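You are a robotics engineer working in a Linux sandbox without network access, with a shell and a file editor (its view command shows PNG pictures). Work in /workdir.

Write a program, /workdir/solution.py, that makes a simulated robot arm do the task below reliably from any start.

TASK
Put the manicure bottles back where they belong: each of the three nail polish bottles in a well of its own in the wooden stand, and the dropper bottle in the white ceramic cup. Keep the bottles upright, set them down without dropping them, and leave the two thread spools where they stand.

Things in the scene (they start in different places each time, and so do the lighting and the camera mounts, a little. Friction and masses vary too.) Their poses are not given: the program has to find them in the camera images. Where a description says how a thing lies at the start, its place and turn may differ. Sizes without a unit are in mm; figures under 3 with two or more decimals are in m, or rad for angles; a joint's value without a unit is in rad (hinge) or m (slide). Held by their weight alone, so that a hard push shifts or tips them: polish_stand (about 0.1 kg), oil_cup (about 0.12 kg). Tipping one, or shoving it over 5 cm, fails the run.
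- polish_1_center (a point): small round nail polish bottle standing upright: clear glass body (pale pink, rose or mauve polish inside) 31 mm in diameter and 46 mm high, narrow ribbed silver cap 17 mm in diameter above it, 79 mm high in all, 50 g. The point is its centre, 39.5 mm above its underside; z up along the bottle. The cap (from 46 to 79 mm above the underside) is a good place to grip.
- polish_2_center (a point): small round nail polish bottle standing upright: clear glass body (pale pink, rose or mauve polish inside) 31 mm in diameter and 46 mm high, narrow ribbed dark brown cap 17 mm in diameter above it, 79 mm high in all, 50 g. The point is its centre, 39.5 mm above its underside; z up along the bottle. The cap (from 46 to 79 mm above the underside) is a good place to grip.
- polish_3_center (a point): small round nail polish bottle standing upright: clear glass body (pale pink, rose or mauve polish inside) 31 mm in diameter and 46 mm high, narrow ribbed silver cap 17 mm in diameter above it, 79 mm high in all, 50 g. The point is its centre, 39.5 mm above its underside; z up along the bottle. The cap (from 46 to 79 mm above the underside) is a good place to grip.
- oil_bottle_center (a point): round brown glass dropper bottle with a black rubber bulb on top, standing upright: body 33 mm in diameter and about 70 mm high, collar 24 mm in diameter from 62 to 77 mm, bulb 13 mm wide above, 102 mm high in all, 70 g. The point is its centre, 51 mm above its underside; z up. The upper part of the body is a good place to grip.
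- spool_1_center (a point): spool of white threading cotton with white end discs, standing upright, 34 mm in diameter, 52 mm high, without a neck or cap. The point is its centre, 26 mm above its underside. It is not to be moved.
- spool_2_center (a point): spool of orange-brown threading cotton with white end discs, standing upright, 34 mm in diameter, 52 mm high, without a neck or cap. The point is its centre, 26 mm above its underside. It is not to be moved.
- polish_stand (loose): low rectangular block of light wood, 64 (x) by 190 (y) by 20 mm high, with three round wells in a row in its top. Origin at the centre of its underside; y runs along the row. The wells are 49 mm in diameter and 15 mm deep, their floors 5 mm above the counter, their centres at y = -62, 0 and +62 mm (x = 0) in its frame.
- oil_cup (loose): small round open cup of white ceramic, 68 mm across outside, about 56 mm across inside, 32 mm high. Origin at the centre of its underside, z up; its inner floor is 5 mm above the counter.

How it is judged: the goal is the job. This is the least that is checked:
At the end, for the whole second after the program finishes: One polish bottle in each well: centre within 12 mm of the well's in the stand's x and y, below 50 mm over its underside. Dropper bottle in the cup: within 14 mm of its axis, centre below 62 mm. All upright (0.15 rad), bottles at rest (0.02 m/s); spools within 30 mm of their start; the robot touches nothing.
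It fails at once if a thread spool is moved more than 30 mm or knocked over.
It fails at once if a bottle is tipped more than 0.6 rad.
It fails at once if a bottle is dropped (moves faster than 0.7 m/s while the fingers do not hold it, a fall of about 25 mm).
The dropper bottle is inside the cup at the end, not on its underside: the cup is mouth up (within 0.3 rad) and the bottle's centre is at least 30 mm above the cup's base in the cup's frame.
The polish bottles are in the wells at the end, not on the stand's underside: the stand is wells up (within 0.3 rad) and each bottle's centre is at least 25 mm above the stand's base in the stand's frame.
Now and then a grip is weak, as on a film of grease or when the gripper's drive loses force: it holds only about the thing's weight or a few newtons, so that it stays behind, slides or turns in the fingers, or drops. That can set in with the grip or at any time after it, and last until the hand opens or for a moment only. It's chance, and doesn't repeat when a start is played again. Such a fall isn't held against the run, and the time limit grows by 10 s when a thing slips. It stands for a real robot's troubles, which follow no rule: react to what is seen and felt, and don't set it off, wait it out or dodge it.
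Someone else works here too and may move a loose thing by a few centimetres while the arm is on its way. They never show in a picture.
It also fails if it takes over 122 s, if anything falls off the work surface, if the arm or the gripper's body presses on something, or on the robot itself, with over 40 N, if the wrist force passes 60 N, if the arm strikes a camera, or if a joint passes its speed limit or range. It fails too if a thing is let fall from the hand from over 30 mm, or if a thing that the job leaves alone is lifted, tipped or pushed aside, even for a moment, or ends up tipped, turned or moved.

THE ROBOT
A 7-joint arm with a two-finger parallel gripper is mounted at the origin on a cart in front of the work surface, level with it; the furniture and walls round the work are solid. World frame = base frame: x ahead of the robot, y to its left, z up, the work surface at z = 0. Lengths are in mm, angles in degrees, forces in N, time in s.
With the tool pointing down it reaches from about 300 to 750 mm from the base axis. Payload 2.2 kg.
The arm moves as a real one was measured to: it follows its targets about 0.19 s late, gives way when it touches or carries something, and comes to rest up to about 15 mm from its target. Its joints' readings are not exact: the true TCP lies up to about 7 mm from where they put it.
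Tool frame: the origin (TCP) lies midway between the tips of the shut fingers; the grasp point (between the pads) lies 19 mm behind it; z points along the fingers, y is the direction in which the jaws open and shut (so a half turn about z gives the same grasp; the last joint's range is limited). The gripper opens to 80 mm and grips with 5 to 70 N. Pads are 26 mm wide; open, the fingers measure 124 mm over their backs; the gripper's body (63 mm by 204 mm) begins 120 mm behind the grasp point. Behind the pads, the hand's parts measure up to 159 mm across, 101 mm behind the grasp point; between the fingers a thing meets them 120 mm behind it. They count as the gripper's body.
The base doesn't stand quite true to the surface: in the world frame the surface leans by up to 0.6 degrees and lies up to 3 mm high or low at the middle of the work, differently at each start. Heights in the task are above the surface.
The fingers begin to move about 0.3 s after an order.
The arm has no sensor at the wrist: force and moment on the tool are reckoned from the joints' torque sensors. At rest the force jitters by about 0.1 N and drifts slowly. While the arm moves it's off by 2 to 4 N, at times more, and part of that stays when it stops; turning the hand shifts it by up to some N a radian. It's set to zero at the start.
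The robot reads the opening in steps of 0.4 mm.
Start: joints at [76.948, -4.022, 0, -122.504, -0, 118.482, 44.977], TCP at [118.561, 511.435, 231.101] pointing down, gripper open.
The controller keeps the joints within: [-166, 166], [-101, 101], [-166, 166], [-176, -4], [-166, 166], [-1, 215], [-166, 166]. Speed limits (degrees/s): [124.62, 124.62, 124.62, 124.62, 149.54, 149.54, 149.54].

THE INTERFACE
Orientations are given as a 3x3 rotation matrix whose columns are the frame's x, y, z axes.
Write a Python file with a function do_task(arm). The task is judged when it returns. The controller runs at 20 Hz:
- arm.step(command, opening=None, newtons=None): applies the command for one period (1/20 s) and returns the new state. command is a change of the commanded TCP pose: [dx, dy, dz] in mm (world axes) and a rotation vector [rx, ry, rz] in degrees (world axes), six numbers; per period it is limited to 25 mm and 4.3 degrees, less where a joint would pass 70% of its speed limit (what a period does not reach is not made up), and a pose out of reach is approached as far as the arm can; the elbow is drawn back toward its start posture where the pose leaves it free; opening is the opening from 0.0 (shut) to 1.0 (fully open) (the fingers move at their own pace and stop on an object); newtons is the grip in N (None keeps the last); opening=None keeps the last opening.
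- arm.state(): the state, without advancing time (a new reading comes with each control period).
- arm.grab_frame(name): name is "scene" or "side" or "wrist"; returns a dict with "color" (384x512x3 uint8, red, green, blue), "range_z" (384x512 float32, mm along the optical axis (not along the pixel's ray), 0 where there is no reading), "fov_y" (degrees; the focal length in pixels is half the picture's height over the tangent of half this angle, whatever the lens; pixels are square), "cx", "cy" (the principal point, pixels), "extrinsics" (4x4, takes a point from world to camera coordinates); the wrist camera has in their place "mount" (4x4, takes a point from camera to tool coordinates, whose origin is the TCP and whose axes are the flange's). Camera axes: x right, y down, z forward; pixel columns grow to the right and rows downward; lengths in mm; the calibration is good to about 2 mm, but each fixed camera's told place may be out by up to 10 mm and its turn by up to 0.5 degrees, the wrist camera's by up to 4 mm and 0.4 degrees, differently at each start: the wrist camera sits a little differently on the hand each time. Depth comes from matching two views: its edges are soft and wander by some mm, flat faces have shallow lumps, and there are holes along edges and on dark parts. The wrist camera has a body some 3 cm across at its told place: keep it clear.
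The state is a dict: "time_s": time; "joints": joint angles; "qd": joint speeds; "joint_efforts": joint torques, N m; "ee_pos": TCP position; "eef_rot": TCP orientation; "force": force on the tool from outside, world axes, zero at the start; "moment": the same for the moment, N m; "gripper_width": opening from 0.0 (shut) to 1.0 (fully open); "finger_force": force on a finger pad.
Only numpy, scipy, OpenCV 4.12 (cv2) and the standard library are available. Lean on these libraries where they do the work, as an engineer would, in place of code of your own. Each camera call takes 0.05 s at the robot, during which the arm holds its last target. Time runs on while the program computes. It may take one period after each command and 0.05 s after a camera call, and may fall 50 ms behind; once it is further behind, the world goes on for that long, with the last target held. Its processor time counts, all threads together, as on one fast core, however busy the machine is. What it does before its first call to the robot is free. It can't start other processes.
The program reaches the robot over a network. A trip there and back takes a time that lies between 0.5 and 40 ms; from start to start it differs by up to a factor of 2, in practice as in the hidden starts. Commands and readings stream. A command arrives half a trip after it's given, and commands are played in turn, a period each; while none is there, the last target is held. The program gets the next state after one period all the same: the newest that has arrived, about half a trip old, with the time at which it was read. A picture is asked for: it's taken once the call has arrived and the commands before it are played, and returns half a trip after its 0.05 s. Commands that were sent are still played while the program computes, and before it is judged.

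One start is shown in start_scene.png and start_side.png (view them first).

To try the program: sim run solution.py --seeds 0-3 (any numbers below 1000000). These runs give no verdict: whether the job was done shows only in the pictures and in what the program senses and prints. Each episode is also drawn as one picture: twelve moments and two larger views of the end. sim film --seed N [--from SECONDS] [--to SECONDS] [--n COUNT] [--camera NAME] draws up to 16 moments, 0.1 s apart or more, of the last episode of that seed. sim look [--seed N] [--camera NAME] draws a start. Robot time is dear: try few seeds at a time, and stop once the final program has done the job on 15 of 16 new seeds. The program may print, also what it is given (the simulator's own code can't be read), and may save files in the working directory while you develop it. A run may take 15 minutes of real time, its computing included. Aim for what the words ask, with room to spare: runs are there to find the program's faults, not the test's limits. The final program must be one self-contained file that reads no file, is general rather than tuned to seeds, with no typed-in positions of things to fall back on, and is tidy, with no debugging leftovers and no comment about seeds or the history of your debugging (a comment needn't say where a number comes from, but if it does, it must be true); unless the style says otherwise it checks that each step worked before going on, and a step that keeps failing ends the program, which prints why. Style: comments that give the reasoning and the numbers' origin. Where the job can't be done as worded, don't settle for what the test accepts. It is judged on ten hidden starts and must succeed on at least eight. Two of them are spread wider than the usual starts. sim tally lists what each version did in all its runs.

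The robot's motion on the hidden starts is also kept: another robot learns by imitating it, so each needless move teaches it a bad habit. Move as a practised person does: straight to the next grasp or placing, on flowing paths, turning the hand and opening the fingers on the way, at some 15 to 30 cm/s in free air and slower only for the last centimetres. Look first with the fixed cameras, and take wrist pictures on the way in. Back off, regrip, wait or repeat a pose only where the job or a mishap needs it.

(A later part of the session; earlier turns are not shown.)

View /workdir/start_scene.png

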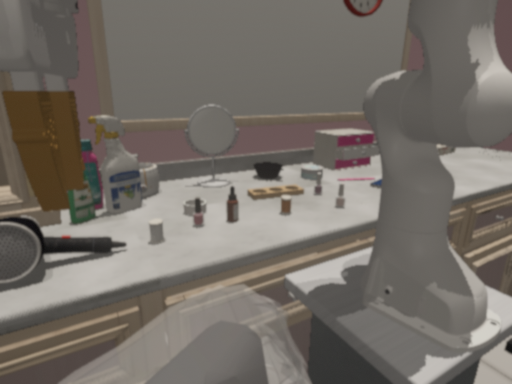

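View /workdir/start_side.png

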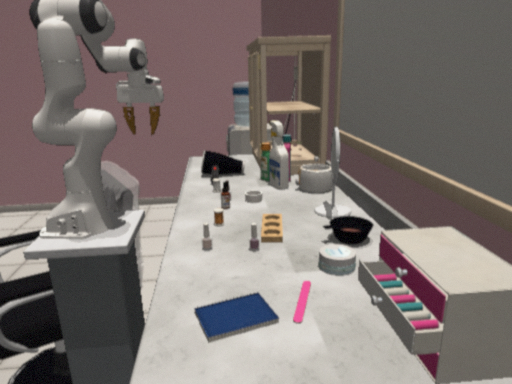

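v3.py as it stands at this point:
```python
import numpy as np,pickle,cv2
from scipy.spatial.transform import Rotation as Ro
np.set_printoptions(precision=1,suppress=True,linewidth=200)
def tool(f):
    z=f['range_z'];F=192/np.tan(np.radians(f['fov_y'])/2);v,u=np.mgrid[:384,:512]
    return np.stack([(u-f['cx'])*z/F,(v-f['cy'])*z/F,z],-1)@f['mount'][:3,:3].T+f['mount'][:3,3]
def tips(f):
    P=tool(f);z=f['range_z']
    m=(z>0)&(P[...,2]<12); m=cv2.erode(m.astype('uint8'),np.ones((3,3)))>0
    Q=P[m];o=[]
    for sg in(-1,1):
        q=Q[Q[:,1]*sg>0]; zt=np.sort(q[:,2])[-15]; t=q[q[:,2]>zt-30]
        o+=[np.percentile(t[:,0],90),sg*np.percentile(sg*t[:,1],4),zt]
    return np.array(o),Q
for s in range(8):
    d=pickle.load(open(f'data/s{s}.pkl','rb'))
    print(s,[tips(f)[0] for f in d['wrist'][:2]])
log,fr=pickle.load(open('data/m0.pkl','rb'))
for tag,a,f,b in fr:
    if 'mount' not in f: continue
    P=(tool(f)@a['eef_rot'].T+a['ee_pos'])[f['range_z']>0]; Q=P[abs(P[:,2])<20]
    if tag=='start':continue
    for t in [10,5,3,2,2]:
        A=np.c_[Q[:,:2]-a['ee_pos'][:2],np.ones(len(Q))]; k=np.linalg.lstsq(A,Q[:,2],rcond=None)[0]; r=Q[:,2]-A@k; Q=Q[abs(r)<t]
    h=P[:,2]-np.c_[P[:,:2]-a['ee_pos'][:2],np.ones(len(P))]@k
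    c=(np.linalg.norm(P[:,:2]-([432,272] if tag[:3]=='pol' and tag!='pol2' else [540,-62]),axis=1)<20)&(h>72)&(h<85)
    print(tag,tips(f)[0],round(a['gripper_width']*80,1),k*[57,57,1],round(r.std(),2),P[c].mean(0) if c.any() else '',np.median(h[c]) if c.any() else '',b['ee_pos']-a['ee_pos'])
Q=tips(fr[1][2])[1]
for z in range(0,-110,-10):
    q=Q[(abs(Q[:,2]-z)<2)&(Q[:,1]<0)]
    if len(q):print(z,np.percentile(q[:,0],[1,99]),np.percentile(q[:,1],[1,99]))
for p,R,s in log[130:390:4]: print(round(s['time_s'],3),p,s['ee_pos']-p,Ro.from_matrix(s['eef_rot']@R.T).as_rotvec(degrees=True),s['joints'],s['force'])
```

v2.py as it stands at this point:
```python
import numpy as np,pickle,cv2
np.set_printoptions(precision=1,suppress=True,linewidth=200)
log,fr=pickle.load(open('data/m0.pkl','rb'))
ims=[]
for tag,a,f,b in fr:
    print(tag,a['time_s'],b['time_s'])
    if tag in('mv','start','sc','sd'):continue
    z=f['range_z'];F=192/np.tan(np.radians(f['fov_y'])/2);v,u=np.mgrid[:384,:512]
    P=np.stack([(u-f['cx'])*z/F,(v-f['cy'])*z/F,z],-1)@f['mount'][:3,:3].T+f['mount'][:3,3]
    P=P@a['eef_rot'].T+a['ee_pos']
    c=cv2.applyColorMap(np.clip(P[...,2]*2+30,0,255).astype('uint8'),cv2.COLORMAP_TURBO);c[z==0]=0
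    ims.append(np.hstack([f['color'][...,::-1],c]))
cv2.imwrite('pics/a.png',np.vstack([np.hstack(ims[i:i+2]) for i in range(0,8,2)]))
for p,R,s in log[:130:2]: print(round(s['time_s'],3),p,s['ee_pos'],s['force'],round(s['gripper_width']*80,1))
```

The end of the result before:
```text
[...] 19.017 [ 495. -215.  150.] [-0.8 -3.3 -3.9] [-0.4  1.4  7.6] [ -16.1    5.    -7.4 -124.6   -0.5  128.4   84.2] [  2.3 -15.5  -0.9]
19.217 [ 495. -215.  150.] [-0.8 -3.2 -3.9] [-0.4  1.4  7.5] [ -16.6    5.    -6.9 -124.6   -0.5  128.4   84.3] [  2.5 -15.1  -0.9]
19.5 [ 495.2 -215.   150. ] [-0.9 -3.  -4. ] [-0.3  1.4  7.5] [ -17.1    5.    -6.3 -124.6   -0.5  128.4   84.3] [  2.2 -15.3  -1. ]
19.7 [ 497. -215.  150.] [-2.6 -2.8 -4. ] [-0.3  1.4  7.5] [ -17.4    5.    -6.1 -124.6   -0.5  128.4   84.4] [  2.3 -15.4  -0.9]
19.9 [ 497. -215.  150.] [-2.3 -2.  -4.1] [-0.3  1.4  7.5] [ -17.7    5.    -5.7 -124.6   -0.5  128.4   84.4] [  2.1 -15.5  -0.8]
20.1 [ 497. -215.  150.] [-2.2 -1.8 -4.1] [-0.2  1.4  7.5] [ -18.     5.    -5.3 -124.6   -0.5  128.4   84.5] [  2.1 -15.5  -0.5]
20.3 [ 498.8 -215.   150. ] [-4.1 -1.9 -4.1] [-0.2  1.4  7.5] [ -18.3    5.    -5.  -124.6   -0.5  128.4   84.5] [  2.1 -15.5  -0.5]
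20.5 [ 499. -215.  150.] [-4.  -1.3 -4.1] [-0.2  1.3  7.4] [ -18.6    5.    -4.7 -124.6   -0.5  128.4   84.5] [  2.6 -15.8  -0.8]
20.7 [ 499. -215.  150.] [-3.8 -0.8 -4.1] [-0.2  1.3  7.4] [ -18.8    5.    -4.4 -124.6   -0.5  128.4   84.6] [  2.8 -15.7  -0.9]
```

```bash
cd /workdir; cat > p1.py <<'E'
"""Put three nail polish bottles into the wells of their stand and the dropper bottle into its cup.

The fixed cameras give a rough map. Each reach is then one rounded arch that is corrected on the
way in from wrist pictures: those show the target relative to the fingers, so the errors of the
joint readings and of the fixed cameras drop out. Units are mm, degrees, N and s. "Height" is
always measured from the counter as the same picture shows it.
"""
import itertools
from dataclasses import dataclass

import cv2
import numpy as np
from scipy import ndimage
from scipy.optimize import least_squares
from scipy.spatial import ConvexHull
from scipy.spatial.transform import Rotation

cv2.setNumThreads(1)  # the processor time of all threads counts against the robot's clock


# ---------------------------------------------------------------------------------- the things

@dataclass(frozen=True)
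class Kind:
    name: str
    count: int
    height: float
    grip_height: float = 0.0  # of the fingertips over the underside
    grip_width: float = 0.0
    opening: float = 0.0      # of the jaws on the way in and out


# Sizes are the task's. The polish is held by its cap, with the tips 7 mm above the shoulder. The
# dropper is held by its upper body, high enough for the tips to stay 11 mm above the cup's rim.
# The openings leave some 15 mm on either side and keep the fingers narrow among neighbours.
POLISH = Kind("polish bottle", 3, 79, grip_height=53, grip_width=17, opening=48)
DROPPER = Kind("dropper bottle", 1, 102, grip_height=38, grip_width=33, opening=62)
SPOOL = Kind("spool", 2, 52)
KINDS = (POLISH, DROPPER, SPOOL)
BODY_RADIUS = 17.0            # of the widest of them
STAND_HALF = np.array([32.0, 95.0])
STAND_HEIGHT = 20.0
WELL_OFFSETS = np.array([-62.0, 0.0, 62.0])
WELL_RADIUS = 24.5
CUP_RADIUS = 31.0             # to the middle of its wall
CUP_HEIGHT = 32.0
FLOOR_HEIGHT = 5.0            # of the wells and of the cup
CUP = 3                       # slots 0 to 2 are the wells


@dataclass(eq=False)
class Thing:
    kind: Kind
    xy: np.ndarray
    top: float
    quality: float = 1.0      # 1 when seen whole, less when partly hidden


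def distance(a, b):
    return np.linalg.norm(np.subtract(a, b), axis=-1)


def turn(degrees):
    c, s = np.cos(np.radians(degrees)), np.sin(np.radians(degrees))
    return np.array([[c, -s], [s, c]])


def in_reach(points):
    """Ahead of the cart and within the arm's 750 mm, plus a little for a thing's far side."""
    return (points[..., 0] > 240) & (np.hypot(points[..., 0], points[..., 1]) < 810)


# ---------------------------------------------------------------------------------- perception

def focal_length(frame):
    return frame["range_z"].shape[0] / 2 / np.tan(np.radians(frame["fov_y"]) / 2)


def unproject(frame, transform):
    """The picture's pixels as points, taken from camera coordinates through a 4x4 transform."""
    depth = frame["range_z"]
    u = ((np.arange(depth.shape[1]) - frame["cx"]) / focal_length(frame)).astype(np.float32)
    v = ((np.arange(depth.shape[0]) - frame["cy"]) / focal_length(frame)).astype(np.float32)
    return cv2.transform(cv2.merge([depth * u, depth * v[:, None], depth]), transform[:3])


class View:
    """One picture as world points, with their heights over the counter."""

    def __init__(self, frame, camera_pose):
        self.frame = frame
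        self.camera_pose = camera_pose
        self.points = unproject(frame, camera_pose)
        self.valid = frame["range_z"] > 0
        self.plane = self._fit_counter()
        self.height = self.points[..., 2] - self.counter_z(self.points)

    def _fit_counter(self):
        """The counter is the commonest level near z = 0; the band narrows to the depth noise."""
        points = self.points[::5, ::5][self.valid[::5, ::5]]
        points = points[in_reach(points) & (np.abs(points[:, 2]) < 30)]
        if len(points) < 50:
            return np.zeros(3, np.float32)
        design = np.c_[points[:, :2], np.ones(len(points))]
        plane = np.array([0, 0, np.median(points[:, 2])])
        for band in (10, 5, 3, 2.5):
            near = np.abs(design @ plane - points[:, 2]) < band
            plane = np.linalg.lstsq(design[near], points[near, 2], rcond=None)[0]
        return plane.astype(np.float32)

    def counter_z(self, xy):
        return self.plane[0] * xy[..., 0] + self.plane[1] * xy[..., 1] + self.plane[2]

    def solid(self, step):
        """Valid pixels away from depth steps, where stereo smears points through empty space."""
        depth, kernel = self.frame["range_z"], np.ones((3, 3), np.uint8)
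        nearest = cv2.erode(np.where(depth > 0, depth, np.float32(1e5)), kernel)
        return self.valid & (depth - nearest < step)

    def cloud(self, stride=1):
        """Rows of x, y, height and a flag for the colour of wood, for what is within reach."""
        cut = np.s_[::stride, ::stride]
        keep = self.valid[cut] & in_reach(self.points[cut]) & (np.abs(self.height[cut] - 50) < 60)
        red, green, blue = self.frame["color"][cut][keep].astype(np.float32).T
        # Ratios, not levels, so that shadow and lighting do not matter.
        wood = (red > 1.35 * blue) & (green > 1.1 * blue) & (red > green)
        return np.c_[self.points[cut][keep][:, :2], self.height[cut][keep], wood]


class Grid:
    """A square map of the counter seen from above, for template matching."""

    def __init__(self, centre, half, cell):
        self.corner = np.asarray(centre, float) - half
        self.cell = cell
        self.size = int(2 * half / cell) + 1

    def count(self, points):
        index = np.rint((points[:, :2] - self.corner) / self.cell).astype(int)
        index = index[((index >= 0) & (index < self.size)).all(axis=1)]
        counts = np.bincount(index[:, 0] * self.size + index[:, 1], minlength=self.size ** 2)
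        return counts.reshape(self.size, self.size).astype(np.float32)

    def mark(self, points):
        return np.minimum(self.count(points), 1)

    def offsets(self, radius):
        steps = np.arange(-(radius // self.cell), radius // self.cell + 1) * self.cell
        return np.stack(np.meshgrid(steps, steps, indexing="ij"), axis=-1)

    def match(self, layer, template):
        """Weighted area (mm^2) of the layer under the template, for each place of the template."""
        return self.cell ** 2 * cv2.filter2D(layer, -1, template.astype(np.float32),
                                             borderType=cv2.BORDER_CONSTANT)

    def place(self, index):
        return self.corner + self.cell * np.asarray(index)

    def best(self, score):
        return score.max(), self.place(np.unravel_index(score.argmax(), score.shape))


WHOLE_COUNTER = Grid((500, 0), 620, 4)  # spans the part of the counter that the arm reaches


def uprights_from_afar(view):
    """Bottles and spools in a fixed camera's picture.

    They are only some 10 pixels wide there. An upright wall piles points up on one spot of the
    map; each such spot is then tested in the depth picture for being slim and for its height.
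    """
    grid = WHOLE_COUNTER
    walls = view.solid(20) & in_reach(view.points) & (view.height > 22) & (view.height < 75)
    density = cv2.GaussianBlur(grid.count(view.points[walls]), (0, 0), 1.7)
    peaks = (density == ndimage.maximum_filter(density, 11)) & (density > 0.25)
    to_camera, frame = np.linalg.inv(view.camera_pose), view.frame
    levels = np.arange(12.0, 126.0, 2.0)

    def gap_behind(xy):
        """How far the picture's surface lies behind a vertical line, at each of the levels."""
        line = np.c_[np.tile(xy, (len(levels), 1)), levels + view.counter_z(xy)]
        line = line @ to_camera[:3, :3].T + to_camera[:3, 3]
        u, v = (line[:, :2] / line[:, 2:] * focal_length(frame) + [frame["cx"], frame["cy"]]).T
        depth = ndimage.map_coordinates(frame["range_z"], [v, u], order=0)
        return np.where(depth > 0, depth - line[:, 2], np.nan)

    found = []
    for index in np.argwhere(peaks):
        away = grid.place(index) - view.camera_pose[:2, 3]
        away /= np.linalg.norm(away)
        across = turn(90) @ away
        xy = grid.place(index) + 10 * away  # the camera sees the near wall, not the axis
        gaps = np.array([gap_behind(xy + side * across) for side in (-3, 0, 3)])
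        filled = (np.abs(gaps - 5) < 30).any(axis=0)
        free = ~filled & (gaps > 35).any(axis=0)
        if not free.any():
            continue
        top = levels[free.argmax()] - 1
        below = levels < top
        beside = np.array([gap_behind(xy + side * across) for side in (-27, 27)])
        wide = (np.abs(beside) < 25).any(axis=0)[below & (levels > 34)]
        kind = min(KINDS, key=lambda k: abs(k.height - top))
        if abs(kind.height - top) < 12 and filled[below][-5:].sum() >= 3 and wide.mean() < 0.4:
            found.append(Thing(kind, xy, top, filled[below].mean()))
    return found


def uprights_from_above(view):
    """Bottles and spools in a wrist picture: small islands higher than the cup and the stand."""
    kernel = np.ones((5, 5), np.uint8)
    raised = view.valid & (view.height > 40)
    closed = cv2.morphologyEx(raised.astype(np.uint8), cv2.MORPH_CLOSE, kernel)  # dark caps have holes
    count, labels, boxes, _ = cv2.connectedComponentsWithStats(closed)
    cut_off = cv2.dilate(view.hand.astype(np.uint8), kernel, borderValue=1) > 0
    solid = view.solid(6) & raised
    found = []
    for label in range(1, count):
        left, upper, columns, rows, _ = boxes[label]
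        box = np.s_[upper:upper + rows, left:left + columns]
        island = labels[box] == label
        xy, height = view.points[box][island & solid[box]][:, :2], view.height[box][island & solid[box]]
        if len(height) < 80 or np.ptp(xy, axis=0).max() > 60:
            continue
        top = np.sort(height)[-20]
        centre, radius = cv2.minEnclosingCircle(np.ascontiguousarray(xy[height > top - 6]))
        # Only the dropper is wider than a 17 mm cap at 30 mm below its top and taller than 92 mm.
        neck = np.percentile(distance(xy[height > top - 30], centre), 90)
        kind = SPOOL if top < 65 else DROPPER if top > 92 and neck > 10 else POLISH
        slim = radius < (21 if kind is SPOOL else 13)
        if slim and -8 < top - kind.height < 25 and in_reach(np.array(centre)):
            whole = not (cut_off[box] & island & (view.height[box] > top - 12)).any()
            found.append(Thing(kind, np.array(centre), top, 1.0 if whole else 0.5))
    return found


def outside_block(local):
    """Signed distance from the stand's outline, for points in the stand's frame."""
    return (np.abs(local) - STAND_HALF).max(axis=-1)


def outside_wells(local):
    return np.hypot(local[..., :1], local[..., 1:] - WELL_OFFSETS).min(axis=-1) - WELL_RADIUS


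def search_stand(cloud, grid, angles):
    """x, y and angle of the rectangle that covers the most low wood and the least bare counter."""
    height, wood = cloud[:, 2], cloud[:, 3] > 0
    evidence = (grid.mark(cloud[wood & (height > 2) & (height < 26)])
                - grid.mark(cloud[~wood & (height < 3)]))
    offsets = grid.offsets(102)
    fits = [(*grid.best(grid.match(evidence, outside_block(offsets @ turn(angle)) < 0)), angle)
            for angle in angles]
    area, xy, angle = max(fits, key=lambda fit: fit[0])
    # The orange spool, the only other low thing of that colour, covers 900 mm^2.
    return np.r_[xy, angle] if area > 1500 else None


def refine_stand(cloud, pose):
    """Fit the stand's top face, so that points at its level lie on it and lower ones off it."""
    def off_top(guess, xy):
        local = (xy - guess[:2]) @ turn(guess[2])
        return np.maximum(outside_block(local), -outside_wells(local))

    cloud = cloud[(cloud[:, 2] < STAND_HEIGHT + 4) & (distance(cloud[:, :2], pose[:2]) < 110)]
    cloud = cloud[np.abs(off_top(pose, cloud[:, :2])) < 8]
    cloud = cloud[::len(cloud) // 2000 + 1]
    side = np.where(cloud[:, 2] > (STAND_HEIGHT + FLOOR_HEIGHT) / 2, 1, -1)
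    if (side > 0).sum() < 150:
        return None
    fit = least_squares(lambda guess: np.maximum(side * off_top(guess, cloud[:, :2]) + 1, 0),
                        pose, loss="soft_l1", max_nfev=10)
    return fit.x if (fit.fun > 3).mean() < 0.08 else None


def search_cup(cloud, grid):
    """The centre of a ring at the rim's level that is hollow, stands free and bears nothing tall."""
    height, wood = cloud[:, 2], cloud[:, 3] > 0
    radius = distance(grid.offsets(52), 0)
    off_wall = np.abs(radius - CUP_RADIUS)
    rim = grid.mark(cloud[~wood & (height > 22) & (height < CUP_HEIGHT + 5)])
    score = (grid.match(rim, 1.0 * (off_wall < 6) - 0.5 * ((off_wall > 10) & (radius < 52)))
             - grid.match(grid.mark(cloud[height > CUP_HEIGHT + 8]), off_wall < 10)
             - grid.match(grid.mark(cloud[height < 2]), 0.5 * (radius < CUP_RADIUS)))
    area, xy = grid.best(score)
    return xy if area > 250 else None  # the whole rim has 1170 mm^2


def refine_cup(cloud, xy):
    """Fit a circle to the top of the rim."""
    rim = cloud[(np.abs(cloud[:, 2] - CUP_HEIGHT) < 6)
                & (np.abs(distance(cloud[:, :2], xy) - CUP_RADIUS) < 9), :2]
    if len(rim) < 60:
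        return None
    fit = least_squares(lambda centre: distance(rim, centre) - CUP_RADIUS, xy, loss="soft_l1", f_scale=2)
    return fit.x if fit.fun.std() < 3 else None


def survey(frames):
    """Merge the fixed cameras' pictures into uprights, a low cloud and points of tall things."""
    views = [View(frame, np.linalg.inv(frame["extrinsics"])) for frame in frames]
    first, second = (uprights_from_afar(view) for view in views)
    # Each camera may be out by 10 mm and 0.5 degrees, some 20 mm at the counter. The things that
    # both see tell by how much they disagree, and they meet halfway.
    gaps = [b.xy - a.xy for a in first for b in second if a.kind is b.kind and distance(a.xy, b.xy) < 40]
    half = np.median(gaps, axis=0) / 2 if gaps else np.zeros(2)
    clouds, tall = [], []
    for view, seen, shift in zip(views, (first, second), (half, -half)):
        view.points[..., :2] += shift
        for thing in seen:
            thing.xy = thing.xy + shift
        clouds.append(view.cloud())
        keep = view.solid(15) & (view.height > 40) & (view.height < 450) & (view.points[..., 0] > 280)
        tall.append(np.c_[view.points[keep][:, :2], view.height[keep]])
    things = []
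    for thing in sorted(first + second, key=lambda t: -t.quality):
        twin = next((t for t in things if distance(t.xy, thing.xy) < 28), None)
        if twin is None:
            things.append(thing)
        elif twin.kind is thing.kind:
            twin.xy = np.average([twin.xy, thing.xy], axis=0, weights=[twin.quality, thing.quality])
            twin.quality += thing.quality
    return sorted(things, key=lambda t: -t.quality), np.vstack(clouds), np.vstack(tall)
E
cat > t1.py <<'E'
from p1 import *
import pickle,time,glob
np.set_printoptions(precision=1,suppress=True,linewidth=200)
for s in range(8):
    d=pickle.load(open(f'data/s{s}.pkl','rb'))
    fs=[d['scene'][0],d['side'][0]]
    for f in fs: print('   ',[(t.kind.name[:2],*t.xy.round().astype(int).tolist(),int(t.top),round(float(t.quality),1)) for t in uprights_from_afar(View(f,np.linalg.inv(f['extrinsics'])))])
    t0=time.time();th,c,tall=survey(fs);t1=time.time()
    st=search_stand(c,WHOLE_COUNTER,range(-90,90,6));t2=time.time();cup=search_cup(c,WHOLE_COUNTER)
    print(s,[(t.kind.name[:2],*t.xy.round().astype(int).tolist(),round(float(t.quality),1)) for t in th],st,cup,np.array([t1-t0,t2-t1,time.time()-t2])*1000)
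log,fr=pickle.load(open('data/m0.pkl','rb'))
for tag,a,f,b in fr[1:]:
    if 'mount' not in f: continue
    t0=time.time()
    T=np.eye(4);T[:3,:3]=a['eef_rot'];T[:3,3]=a['ee_pos']*.6+.4*b['ee_pos']
    v=View(f,T@f['mount']);tp=unproject(f,f['mount']);v.hand=v.valid&(tp[...,2]<3)&(abs(tp[...,0])<18);v.valid&=~v.hand
    th=uprights_from_above(v);t1=time.time();c=v.cloud(2)
    st=search_stand(c,Grid((495,-215),170,3),range(-20,41,5)); st2=refine_stand(c,st) if st is not None else None;t2=time.time()
    cup=search_cup(c,Grid((600,235),130,3)); cup2=refine_cup(c,cup) if cup is not None else None
    print(tag,[(t.kind.name[:2],t.xy,round(float(t.top),1),t.quality) for t in th],st,st2,cup,cup2,np.array([t1-t0,t2-t1,time.time()-t2])*1000)
E
python3 t1.py
```

```text
    [('sp', 400, -135, 55, 1.0), ('po', 438, 265, 83, 0.9), ('sp', 481, 35, 57, 0.9), ('dr', 530, 383, 99, 1.0)]
    [('sp', 416, 458, 55, 1.0), ('sp', 480, 38, 55, 1.0), ('po', 485, -406, 81, 1.0), ('sp', 763, -231, 41, 1.0)]
0 [('sp', 481, 37, 1.9), ('sp', 399, -133, 1.0), ('dr', 530, 384, 1.0), ('sp', 416, 457, 1.0), ('sp', 763, -232, 1.0), ('po', 485, -407, 1.0), ('po', 438, 267, 0.9)] [ 500. -220.   12.] [612. 236.] [ 30.1 147.8  14.5]
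    [('sp', 420, 51, 61, 1.0), ('sp', 475, -239, 57, 1.0), ('po', 493, 91, 81, 1.0), ('po', 537, 217, 83, 0.9)]
    [('sp', 420, 446, 59, 1.0), ('dr', 420, 526, 91, 0.6), ('sp', 428, 42, 61, 1.0), ('sp', 476, -250, 61, 1.0), ('dr', 496, -18, 97, 1.0), ('po', 541, 214, 73, 1.0)]
1 [('po', 539, 215, 1.9), ('sp', 424, 46, 1.9), ('sp', 476, -244, 1.9), ('sp', 418, 450, 1.0), ('po', 494, 87, 1.0), ('dr', 495, -14, 1.0), ('dr', 418, 530, 0.6)] [692. -68.  -6.] [604.  84.] [ 24.6 147.   14.7]
    [('sp', 456, -162, 61, 0.9), ('po', 461, 136, 75, 1.0), ('sp', 465, 209, 55, 1.0), ('po', 472, -82, 77, 1.0), ('po', 482, 298, 79, 1.0)]
    [('sp', 416, 458, 57, 1.0), ('po', 416, 522, 71, 0.5), ('sp', 464, -166, 55, 1.0), ('po', 468, 142, 79, 0.9), ('po', 484, -82, 79, 0.9), ('dr', 517, -334, 101, 1.0), ('sp', 577, -254, 43, 1.0)]
2 [('po', 465, 139, 1.9), ('po', 478, -82, 1.9), ('sp', 460, -164, 1.9), ('sp', 470, 209, 1.0), ('sp', 412, 458, 1.0), ('dr', 513, -334, 1.0), ('sp', 573, -254, 1.0), ('po', 486, 298, 1.0), ('po', 412, 522, 0.5)] [544.  64. -12.] [ 552. -240.] [ 22.4 145.8  14.8]
    [('sp', 401, 168, 59, 0.9), ('sp', 426, 362, 57, 1.0), ('po', 436, -78, 79, 1.0), ('po', 455, -251, 77, 1.0), ('dr', 501, 132, 99, 0.9)]
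    [('sp', 408, 166, 51, 1.0), ('sp', 428, 498, 59, 0.5), ('sp', 436, 362, 51, 1.0), ('po', 440, -74, 83, 0.9), ('po', 456, -250, 79, 1.0), ('dr', 513, 126, 99, 1.0), ('po', 521, -402, 79, 1.0), ('sp', 787, -163, 51, 0.7)]
3 [('sp', 431, 362, 2.0), ('po', 456, -251, 2.0), ('po', 438, -76, 1.9), ('sp', 405, 167, 1.9), ('dr', 507, 129, 1.9), ('po', 518, -402, 1.0), ('sp', 784, -162, 0.7), ('sp', 425, 498, 0.5)] [648. 128. -18.] [544. -20.] [ 21.7 147.   14.9]
    [('sp', 419, -155, 57, 1.0), ('dr', 479, -215, 101, 0.7), ('sp', 497, 237, 59, 1.0), ('po', 528, -166, 79, 0.9), ('po', 541, 51, 83, 0.9), ('po', 566, 415, 83, 1.0)]
    [('sp', 412, 454, 57, 0.9), ('sp', 416, -170, 63, 1.0), ('dr', 476, -230, 101, 1.0), ('sp', 500, 230, 51, 1.0), ('po', 521, -170, 79, 1.0), ('po', 537, 50, 75, 1.0), ('sp', 758, 294, 51, 1.0), ('sp', 767, -239, 45, 1.0)]
4 [('sp', 499, 233, 2.0), ('sp', 418, -162, 2.0), ('po', 539, 51, 1.9), ('po', 524, -168, 1.9), ('dr', 478, -223, 1.7), ('po', 564, 412, 1.0), ('sp', 760, 297, 1.0), ('sp', 769, -235, 1.0), ('sp', 414, 457, 0.9)] [680.  52.   6.] [ 608. -152.] [ 25.1 147.   14.9]
    [('sp', 434, 281, 57, 1.0), ('sp', 441, 51, 61, 0.9), ('dr', 457, 123, 99, 1.0), ('po', 476, -1, 79, 1.0)]
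    [('po', 395, -406, 83, 0.9), ('sp', 412, 454, 61, 1.0), ('sp', 420, 270, 53, 1.0), ('sp', 428, 38, 53, 1.0), ('dr', 448, 106, 95, 1.0), ('po', 488, -186, 81, 1.0), ('sp', 763, -246, 47, 1.0)]
5 [('sp', 427, 276, 2.0), ('dr', 452, 115, 2.0), ('sp', 434, 44, 1.9), ('po', 470, -8, 1.0), ('sp', 769, -240, 1.0), ('po', 495, -180, 1.0), ('sp', 418, 460, 1.0), ('po', 402, -400, 0.9)] [528. 260.  12.] [ 636. -112.] [ 22.5 148.1  14.7]
    [('po', 395, -235, 81, 1.0), ('sp', 433, 257, 57, 1.0), ('sp', 465, 156, 57, 1.0), ('dr', 556, -46, 101, 1.0), ('sp', 768, -222, 53, 1.0)]
    [('po', 396, -234, 81, 1.0), ('sp', 428, 458, 55, 1.0), ('sp', 428, 494, 63, 0.7), ('sp', 436, 258, 49, 1.0), ('sp', 468, 150, 59, 0.9), ('dr', 557, -50, 97, 1.0), ('po', 573, -154, 77, 1.0)]
6 [('po', 395, -235, 2.0), ('sp', 435, 257, 2.0), ('dr', 557, -48, 2.0), ('sp', 467, 153, 1.9), ('sp', 769, -223, 1.0), ('sp', 427, 459, 1.0), ('po', 572, -153, 1.0), ('sp', 427, 495, 0.7)] [ 648. -200.   -6.] [624.  88.] [ 22.9 146.2  15.1]
    [('po', 330, 293, 79, 1.0), ('po', 386, 265, 81, 0.9), ('sp', 455, -311, 59, 0.9), ('sp', 461, 92, 57, 1.0), ('dr', 569, -37, 99, 1.0)]
    [('po', 323, 298, 73, 1.0), ('sp', 404, 450, 51, 1.0), ('sp', 408, 494, 59, 0.5), ('sp', 460, -314, 61, 1.0), ('po', 521, -194, 75, 1.0)]
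7 [('po', 327, 296, 2.0), ('sp', 458, -313, 1.9), ('dr', 568, -37, 1.0), ('sp', 404, 450, 1.0), ('po', 521, -195, 1.0), ('sp', 461, 92, 1.0), ('po', 385, 266, 0.9), ('sp', 408, 494, 0.5)] [ 628. -224.  -12.] [644. 204.] [ 26.4 150.7  14.9]
pol200 [('po', array([447.4, 273.3]), 79.7, 1.0)] None None [626. 240.] [622.4 239.8] [12.  17.8  6.5]
pol130 [('po', array([446.5, 273.1]), 79.6, 1.0)] None None [623. 240.] [621.1 241.5] [ 7.1 17.5  5.6]
pol98 [('po', array([445.9, 273.7]), 79.9, 1.0)] None None None None [ 5.6 17.5  3.6]
oil150 [('po', array([637.4, 490. ]), 84.9, 0.5), ('dr', array([545. , 389.2]), 101.2, 1.0)] None None [623. 240.] [622.  242.3] [ 4.9 17.5  6.2]
cup150 [('dr', array([545.8, 386.3]), 98.6, 0.5)] None None [623. 237.] [623.1 238.8] [ 4.3 17.8  6.3]
mv [('po', array([546.8, 384.3]), 97.0, 0.5)] None None [623. 237.] [623.1 238.7] [ 4.2 18.   6.1]
mv [] None None [623. 237.] [622.9 237.8] [ 5.5 18.2  5.8]
mv [('sp', array([492.3,  33.4]), 53.4, 1.0), ('sp', array([444.8, 264.9]), 49.2, 0.5)] None None [620. 240.] [620.5 236.5] [ 4.7 18.1  6.4]
mv [('po', array([556.2, -60.2]), 79.7, 1.0)] [ 505. -229.    5.] [ 507.4 -227.4    9.1] None None [ 4.1 27.   3.5]
mv [('po', array([555.7, -60.3]), 79.6, 1.0), ('sp', array([490.5,  33.4]), 53.3, 0.5)] [ 505. -229.    5.] [ 506.  -226.8    8.7] None None [ 5.7 25.6  3.3]
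pol2 [('po', array([555.5, -60.8]), 79.7, 1.0), ('sp', array([489.6,  32.9]), 53.4, 0.5)] [ 505. -226.    5.] [ 505.7 -226.9    8.7] None None [ 5.3 27.5  3.3]
stand [('po', array([554. , -61.5]), 79.8, 1.0), ('sp', array([ 417.5, -134. ]), 53.7, 0.5)] [ 502. -226.   10.] [ 504.1 -228.1    8.6] None None [ 5.5 26.6  3.2]
stand2 [('po', array([554. , -59.6]), 79.4, 1.0)] [ 505. -229.   10.] [ 504.5 -226.1    8.6] None None [ 4.2 26.6  3.3]
```

```bash
cd /workdir; sed 's/        if abs(kind.height - top) < 12 and/        print(xy.round(),round(density[tuple(index)],2),top,round(wide.mean(),2),np.nan_to_num(np.fmin.reduce(gaps,0),nan=-99).clip(-99,199)[8:50:2].astype(int))\n&/' p1.py > p1d.py; cat > t2.py <<'E'
from p1d import *
import pickle
np.set_printoptions(precision=1,suppress=True,linewidth=200)
for s in (0,1,5,6):
    d=pickle.load(open(f'data/s{s}.pkl','rb'))
    for n in('scene','side'):
        f=d[n][0];print(s,n);uprights_from_afar(View(f,np.linalg.inv(f['extrinsics'])))
E
python3 t2.py
```

```text
0 scene
[ 400. -135.] 3.05 55.0 0.0 [-12 -13 -14 -11 -13 -11  -1  35 130 176 199 199 199 199 199 199 199 199 199 199 199]
[414. 545.] 8.43 17.0 nan [ -9 -14 -13 -12 -11 -10  -8  -5   0  24 158 176 191 198 199 199 198 198 199 198 196]
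[438. 265.] 5.37 83.0 0.0 [-17 -14 -10  -9 -10  -9 -10 -11 -11 -10  -8  -7  -4 -99 190 199 199 199 199 199 199]
[ 479. -420.] 1.87 83.0 0.0 [-19 -17 -13  -9  -7 -11  -8 -12  -8  -9  -7 -10   8 -99 199 199 199 199 199 199 199]
[481.  35.] 2.78 57.0 0.0 [-14 -12 -12 -13 -15  -5  30 -99 199 199 199 199 199 199 199 199 199 199 199 199 199]
[530. 383.] 7.19 99.0 0.0 [-10 -12  -9 -11 -12 -11 -12 -12  -7  -7  -4  -8  -2   0   0   0   0   3  43  87 117]
[548. -65.] 2.52 83.0 0.0 [-23 -15 -15 -12 -13 -15 -10 -10  -9  -8 -10 -10 -99 -99 199 199 199 199 199 -99 199]
[598. 250.] 0.92 31.0 nan [ -9  39  41  43  69 143 176 199 199 199 199 199 199 199 199 199 199 199 199 199 199]
[650. 225.] 0.73 31.0 nan [ -7  96 123 142 153 179 188 199 199 199 199 199 199 199 199 199 199 199 199 199 199]
[ 684. -375.] 1.16 49.0 1.0 [-13 -14 -16 -12  -9  10  44 -99 199 199 199 199 199 199 199 199 199 199 199 199 199]
[ 760. -217.] 1.27 53.0 0.78 [ -8 -11 -10 -15 -13  -4 -99  78  95 102 117 175 199 199 198 199 199 199 195 198 199]
[762. 286.] 1.38 97.0 0.97 [-14 -12 -15  -9  -8  -1  -3   0   1   0   1   2   0   2   1   2   5  12  83 112 114]
[ 781. -185.] 1.13 51.0 1.0 [ -6 -12 -13 -17  -8  16  59  84  88  90 103 128 163 177 174 175 176 174 172 178 187]
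0 side
[ 404. -130.] 2.46 59.0 0.0 [-13 -17 -15 -15 -13  -4  10 -99 175 199 199 199 199 199 199 199 199 199 199 199 199]
[416. 458.] 0.81 55.0 0.0 [-11 -10 -17  -6  10  11  27  42  43  54  66  70  82  93 108 -99 113 109 118 113 117]
[420. 538.] 0.29 65.0 0.0 [-65 -57 -55 -38 -27 -15 -11   0   1  19  37 -99  32  36  37  32  34  39  41  34  48]
[440. 282.] 1.04 83.0 0.0 [-19 -12  -9  -5  -2  -7  -7  -9   3  -5  -4   6 -99 -99 199 199 199 199 -99 -99 -99]
[480.  38.] 1.72 55.0 0.0 [-15 -17 -10  -9 -10 -13  -1  54 147 199 199 199 199 199 199 199 199 199 199 199 199]
[ 485. -406.] 5.24 81.0 0.0 [-17 -13  -9 -10 -12 -11 -10 -10 -10  -9 -10 -10  -5 -99 159 180 199 199 199 199 199]
[521. 594.] 1.68 79.0 0.73 [-10 -14 -15 -20 -18 -17 -14 -17 -16 -15 -10  -5   0  60 -99 -99 199 -99 -99 199 199]
[537. 394.] 1.56 101.0 0.0 [-14 -17 -15 -20 -18 -20 -19 -12  -6  -9 -13  -8  -5   5  17  26  28 -99 -99 182 199]
[553. -54.] 1.88 81.0 0.0 [-13 -12  -8  -9  -5  -6  -6   0   7 -99 -99 -99 -99 -99 199 199 199 199 199 199 199]
[613. 222.] 0.48 35.0 nan [  4  33  46  56  68 -99 179 199 199 199 199 199 199 199 199 199 199 199 199 199 199]
[617. 282.] 0.38 35.0 nan [ 20 -99 117 148 168 189 199 194 192 192 193 196 191 192 190 188 186 189 192 194 193]
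[ 691. -394.] 3.07 59.0 0.75 [-15 -16 -15  -9   1   8  20  24  37  44  68 122 184 191 199 199 199 199 199 199 199]
[ 763. -231.] 1.06 41.0 0.33 [-11 -15 -14 -10  47  49  59  60  69  68  71  78 175 199 199 199 199 199 199 199 199]
[ 787. -159.] 1.43 49.0 0.57 [-17  -8 -10  -6   0  32 129 142 154 157 171 176 187 199 199 199 199 199 199 199 199]
1 scene
[418. 528.] 7.38 63.0 1.0 [-12 -11 -12 -11  -9  -6  -3   0   4 145 161 175 190 199 199 199 199 199 199 199 199]
[420.  51.] 3.51 61.0 0.0 [-13 -12 -10 -13 -13 -15  -1   8 -99  84  88  88  85  90  90  95 102 104 107 151 199]
[ 475. -239.] 2.18 57.0 0.0 [-13 -15  -9 -11 -11 -10  15 -99 199 199 199 199 199 199 199 199 199 199 199 199 199]
[492. -14.] 3.22 103.0 0.0 [-36 -14 -12 -13 -14 -14 -14 -12  -8  -8  -6  -5  -1   0   0   3 -99 -99 -99 199 199]
[493.  91.] 3.51 81.0 0.0 [-18 -13 -11 -10 -10  -9  -9  -9  -7  -8 -10  -5  10 -99 199 199 199 199 199 199 199]
[ 524. -178.] 1.88 83.0 0.0 [-15 -10  -4  -8  -7  -8  -9  -6  -4  -4  -5  -6 -99 -99 199 199 199 199 199 199 199]
[537. 217.] 3.68 83.0 0.0 [-14 -11  -6  -8  -9  -9  -8  -8  -7  -9  -9  -8  -2 -99 199 199 199 199 199 199 199]
[593. 108.] 0.93 37.0 0.0 [ -8   7  30  37  65 140 182 196 199 199 199 199 199 199 199 199 199 199 199 199 199]
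[633.  64.] 0.66 29.0 nan [  9  54  68  76 100 140 163 172 193 199 199 199 199 199 199 199 199 199 199 199 199]
[ 691. -367.] 1.15 49.0 1.0 [ -9 -13 -10  -9   4  19  46 -99 -99 199 199 199 199 199 199 199 199 199 199 199 199]
[ 768. -214.] 1.06 49.0 1.0 [-11 -13 -10 -13 -19   1  61  85  92  92 107 -99 192 199 199 199 199 199 199 199 199]
[ 788. -177.] 1.09 49.0 1.0 [ -5  -9 -11 -15 -10  12  74  98  90  99  98 114 -99 170 184 182 178 177 179 181 183]
1 side
[384. 574.] 1.4 13.0 nan [ -3  -2  -4 -10 -17 -24 -22 -14 -16 -13 -16 -11 -10  -4 -10  -9  -9   0   1   4   4]
[420. 446.] 0.66 59.0 0.0 [-12 -15 -13 -12   1  12  25  33  46  56  69  70  73  86 100 109 109 114 110 113 115]
[420. 526.] 0.3 91.0 0.0 [-69 -59 -47 -40 -25 -24 -11  -8   4  18  27  27  29  34  29  33  39  42  43  38  46]
[428.  42.] 1.8 61.0 0.0 [-13 -10 -10 -14 -11  -6  -6  28 -99 177 199 199 199 199 199 199 199 199 199 199 199]
[464. 578.] 1.74 109.0 0.95 [-11 -18  -8 -16 -19 -19 -15 -15 -17 -13 -11  -8  -5  -7   1   5   6  17  16  19  34]
[ 476. -250.] 3.0 61.0 0.0 [-14 -16 -17 -15 -14 -10  -4  25 -99 144 176 186 194 199 199 199 199 199 199 199 199]
[492.  82.] 0.31 81.0 0.0 [-99 -96 -94 -89 -65 -12 -11 -10  -9  -9  -6   0 -99 -99 199 199 199 199 199 199 199]
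[492. 578.] 1.63 97.0 1.0 [-12 -23 -15 -21 -25 -24 -20 -13 -16  -6  -9  -8  -2  -3  -2  17  18  19  44 -99 -99]
[496. -18.] 2.99 97.0 0.0 [-16 -17 -17 -14 -16 -18 -14 -11 -12  -9 -10  -7  -8  -4  11  -4  -1 -99 -99 199 199]
[ 525. -186.] 2.7 87.0 0.0 [-13 -11 -12 -10 -11  -8  -9  -8 -10  -5  -6  -3   0 -99 -99 199 199 199 199 199 199]
[541. 214.] 1.33 73.0 0.0 [-18 -11 -13 -12  -8  -8  -9  -8  -6   0  -3  -4  42 -99 199 199 199 199 199 199 199]
[585.  70.] 0.53 37.0 0.0 [ -7   6  29  35  61 158 181 192 199 199 199 199 199 199 199 199 199 199 199 199 199]
[617. 118.] 0.27 27.0 nan [ 73 110 119 139 152 170 179 199 199 199 199 199 199 199 199 199 199 199 199 199 199]
[ 691. -398.] 2.51 57.0 1.0 [-14 -17 -11  -3   3   8  16  30  43  52 -99 151 179 185 198 199 199 199 199 199 199]
[ 767. -230.] 0.99 47.0 0.67 [-14 -19 -15 -14   6  44  47  54  51  60  68  92 191 199 199 199 199 199 199 199 199]
[ 787. -170.] 1.02 49.0 0.57 [-17 -10 -11  -4   2  21 125 132 140 153 159 173 181 184 199 199 199 199 199 199 199]
5 scene
[ 410. -400.] 2.14 85.0 0.0 [-18 -16  -9  -9 -11  -8 -11  -7  -8  -8  -6  -4   4 -99 -99 199 199 199 199 199 199]
[418. 500.] 6.21 53.0 1.0 [-13 -13 -11  -9  -7  -3 -99 123 146 162 175 184 199 199 197 196 198 196 197 196 198]
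[418. 549.] 7.88 17.0 nan [ -9  -9 -11 -11 -10  -8  -7  -3   1 147 166 178 191 199 199 199 199 199 199 199 199]
[434. 281.] 4.59 57.0 0.0 [-16 -13 -13 -14 -12 -10  -8  20  83 133 171 199 199 199 199 199 199 199 199 199 199]
[441.  51.] 3.45 61.0 0.0 [-13 -12 -12 -12 -14 -13  -6  26 -99 199 199 199 199 199 199 199 199 199 199 199 199]
[457. 123.] 5.46 99.0 0.0 [-12 -14 -13 -12 -12 -13 -13 -10  -5  -8  -6  -4  -3  -1   0   0  -1   0 199 199 199]
[476.  -1.] 2.57 79.0 0.0 [-13 -14 -10 -10 -10  -6  -8  -6  -7  -8  -8  -6  -6 189 199 199 199 199 199 199 199]
[ 504. -183.] 1.99 85.0 0.0 [-18 -15 -13 -10  -8 -12  -9 -10 -11 -11 -10  -6  -1 -99 -99 199 199 199 199 199 -99]
[ 620. -122.] 0.33 37.0 0.0 [ -9  13  25  46 127 192 191 184 188 182 180 176 170 174 172 -99 199 199 199 199 -99]
[644. -89.] 0.43 37.0 0.0 [ -4  22  29  51 157 174 174 173 169 167 164 157 160 172 -99 199 199 199 199 199 199]
[ 676. -133.] 0.31 31.0 nan [ 15  98 124 121 121 119 115 107 108 103 104 119 199 199 199 199 199 199 199 199 199]
[ 695. -371.] 1.07 53.0 0.67 [-12 -16  -8  -6  -4   9  27  83 -99 199 199 199 199 199 199 199 199 199 199 199 199]
[ 724. -342.] 1.04 47.0 1.0 [-11 -14  -9 -12   3  35 -99 199 199 199 199 199 199 199 199 199 199 199 199 199 199]
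[ 772. -214.] 1.1 49.0 0.57 [-10  -9 -12 -15  -8   0  67  73  86  90 108 162 199 199 199 199 199 199 199 199 199]
5 side
[ 395. -406.] 4.76 83.0 0.0 [-17 -14 -13 -12 -12 -10 -11  -9  -7  -9  -7  -8  -2 -99 186 199 199 199 199 199 199]
[412. 454.] 0.69 61.0 0.0 [-17 -16  -6 -10   1  11  21  26  27  40  51  62  81  83  88 101 100 101 107 100 105]
[412. 490.] 0.44 67.0 0.0 [-43 -47 -34 -25 -14 -10   1   2  14  25  45  46  52  65  66  65  70  64  69  69  78]
[420. 270.] 1.27 53.0 0.0 [-12 -12 -15 -15 -10 -10  10  59 136 166 166 166 171 181 185 194 198 199 199 199 199]
[428.  38.] 1.82 53.0 0.0 [-17 -14 -12 -13 -21  -7  10  57 154 199 199 199 199 199 199 199 199 199 199 199 199]
[448. 106.] 1.49 95.0 0.03 [-19 -25 -14 -23 -21 -15 -15  -8  -9  -5  -8  -8  -3   1   2   6   6  48 -99 -99 199]
[460. -10.] 1.81 81.0 0.0 [-18 -12 -13 -10  -9  -9  -5  -8  -9  -7  -4   1 -99 -99 111 119 123 137 143 -99 -99]
[ 488. -186.] 2.92 81.0 0.0 [-17 -11 -11 -12  -7  -9  -9  -9  -9  -8  -9  -9  31 -99 199 199 199 199 199 199 199]
[488. 582.] 1.82 111.0 0.95 [ -9  -8 -15 -12 -17 -13 -12 -12 -17  -8 -12 -11   0   7  12 -99 -99 -99 -99 -99 -99]
[ 634. -138.] 0.79 31.0 nan [ 18  42  41  45  55  93 140 165 185 197 199 199 199 199 199 199 199 199 199 199 199]
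[638. -82.] 0.5 29.0 nan [ 32  78 105 124 132 143 157 169 194 199 199 199 199 199 199 199 199 199 199 199 199]
[ 683. -402.] 3.32 61.0 0.85 [-12 -10 -13  -9  -3   7  14  23  30  44  51 110 158 191 199 199 199 199 199 199 199]
[ 763. -246.] 1.66 47.0 0.17 [-11 -13 -16 -16 -10  60  71  70  75  78  81  82  91 105 199 199 199 199 199 199 199]
[ 783. -166.] 1.46 47.0 1.0 [-10 -10  -7  -8  -3  35  99 126 143 151 162 170 181 199 199 199 199 199 199 199 199]
6 scene
[ 395. -235.] 2.82 81.0 0.0 [-18 -14 -10 -13  -8  -6  -7  -8  -6  -9  -9  -8  -6  22 199 199 199 199 199 199 199]
[418. 512.] 6.72 53.0 1.0 [-15 -12 -10  -9  -7  -4  13 109 129 143 158 171 179 194 199 197 197 197 194 198 -99]
[418. 557.] 7.84 19.0 nan [ -9 -13 -12 -10 -10  -9  -6  -3   0  23 141 161 174 187 198 199 199 199 199 169 -99]
[433. 257.] 4.43 57.0 0.0 [-14 -14 -15 -14 -15 -10   0  19 145 177 190 199 199 199 199 199 199 199 199 199 199]
[465. 156.] 3.57 57.0 0.0 [-14 -15 -15 -14 -13  -9  16 -99 127 142 143 144 149 194 199 199 199 199 199 199 199]
[517.  87.] 2.82 87.0 0.0 [-15 -13  -7  -9  -7 -11 -10  -9  -8 -10  -7  -7  -6  14 -99 199 199 199 199 199 199]
[556. -46.] 3.79 101.0 0.0 [-11 -16 -10 -17 -14 -17 -11 -14  -9 -11  -8  -9  -5  -2  -1  -4   0   4  28 199 199]
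[ 576. -154.] 2.39 85.0 0.0 [-17 -16  -7  -9 -12  -8  -7 -11 -10  -9 -11  -9   0 -99 -99 199 199 199 199 199 199]
[597.  84.] 0.66 31.0 nan [  2  35  43  43  85 148 179 192 199 199 199 199 199 199 199 199 199 199 199 199 199]
[661.  76.] 0.55 29.0 nan [-99  87 116 127 130 139 146 156 167 199 199 199 199 199 199 199 199 199 199 199 199]
[ 700. -355.] 1.24 53.0 0.89 [-15 -20 -13  -7  -3   5  25  52 -99 -99 199 199 199 199 199 199 199 199 199 199 199]
[ 768. -222.] 0.91 53.0 0.22 [ -6  -7 -15 -15 -15  -5  27  66  69  78  89 -99 199 199 199 199 199 199 199 199 199]
[ 788. -173.] 0.93 49.0 1.0 [-12 -15 -17 -15 -14  30  78  91  97  99 102 119 165 186 185 186 183 181 183 185 192]
6 side
[ 396. -234.] 3.64 81.0 0.0 [-15 -13 -16 -13  -8 -11 -10  -8 -12  -6  -3  -6  -2  31 109 199 199 199 199 199 199]
[396. 586.] 1.37 15.0 nan [  0 -11 -10  -7 -14 -13 -15 -13 -16 -18 -17 -16 -15 -14 -12  -6 -10 -13 -12  -7   5]
[428. 458.] 0.65 55.0 0.0 [-14 -10  -3   8  24  25  27  35  45  56  67  78  80  92  96 105 107 109 111 113 114]
[428. 494.] 0.37 63.0 0.0 [-40 -28 -12  -9  -8  -1   8  20  30  42  54  55  60  68  71  73  74  76  77  72  80]
[436. 258.] 1.12 49.0 0.0 [-20 -17 -16 -11  -6   0  46 -99 199 199 199 199 198 199 199 199 199 199 199 199 199]
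[468. 150.] 1.59 59.0 0.0 [-15 -18 -13 -13 -12  -4  14 -99 170 199 199 199 199 199 199 199 199 199 199 199 199]
[517. 598.] 1.13 81.0 0.7 [-18 -17 -12 -24 -19 -14 -18 -17 -14 -11 -11  -1   0  -1  63 199 199 199 -99 -99 199]
[521.  90.] 1.35 83.0 0.0 [-14 -16 -11 -13 -12  -6  -7  -8  -7  -8  -3   6 -99 -99 199 199 199 199 199 199 199]
[557. -50.] 3.24 97.0 0.0 [-16 -17 -19 -15 -12 -16 -11 -16 -10 -11 -12 -10  -9  -1   2  -1   0   0 199 199 199]
[ 573. -154.] 2.27 77.0 0.0 [-15 -12  -9 -11  -6 -10 -13  -8  -6 -11  -7   0  16  93 187 199 199 199 199 199 199]
[625. 126.] 0.4 35.0 nan [ 15 -99 119 131 149 165 177 199 199 199 199 199 199 199 199 199 199 199 199 199 199]
[642.  74.] 0.47 37.0 0.0 [ -5  15  33  39  70 159 177 184 199 199 199 199 199 199 199 199 199 199 199 199 199]
[ 695. -394.] 2.71 61.0 0.77 [-15 -15 -11  -8   0  11  16  31  33  44  60  81 170 193 199 199 199 199 199 199 199]
[ 767. -231.] 1.32 47.0 1.0 [-11  -8 -15 -13  -6  51  65  65  64  68  69  73 114 177 199 199 199 199 199 199 199]
[ 787. -159.] 1.22 47.0 1.0 [-14 -15  -9  -8  -4  40 105 136 140 150 168 174 179 195 199 199 199 199 199 199 199]
/workdir/p1d.py:203: RuntimeWarning: Mean of empty slice.
  print(xy.round(),round(density[tuple(index)],2),top,round(wide.mean(),2),np.nan_to_num(np.fmin.reduce(gaps,0),nan=-99).clip(-99,199)[8:50:2].astype(int))
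numpy/_core/_methods.py:144: RuntimeWarning: invalid value encountered in scalar divide
  ret = ret.dtype.type(ret / rcount)
```

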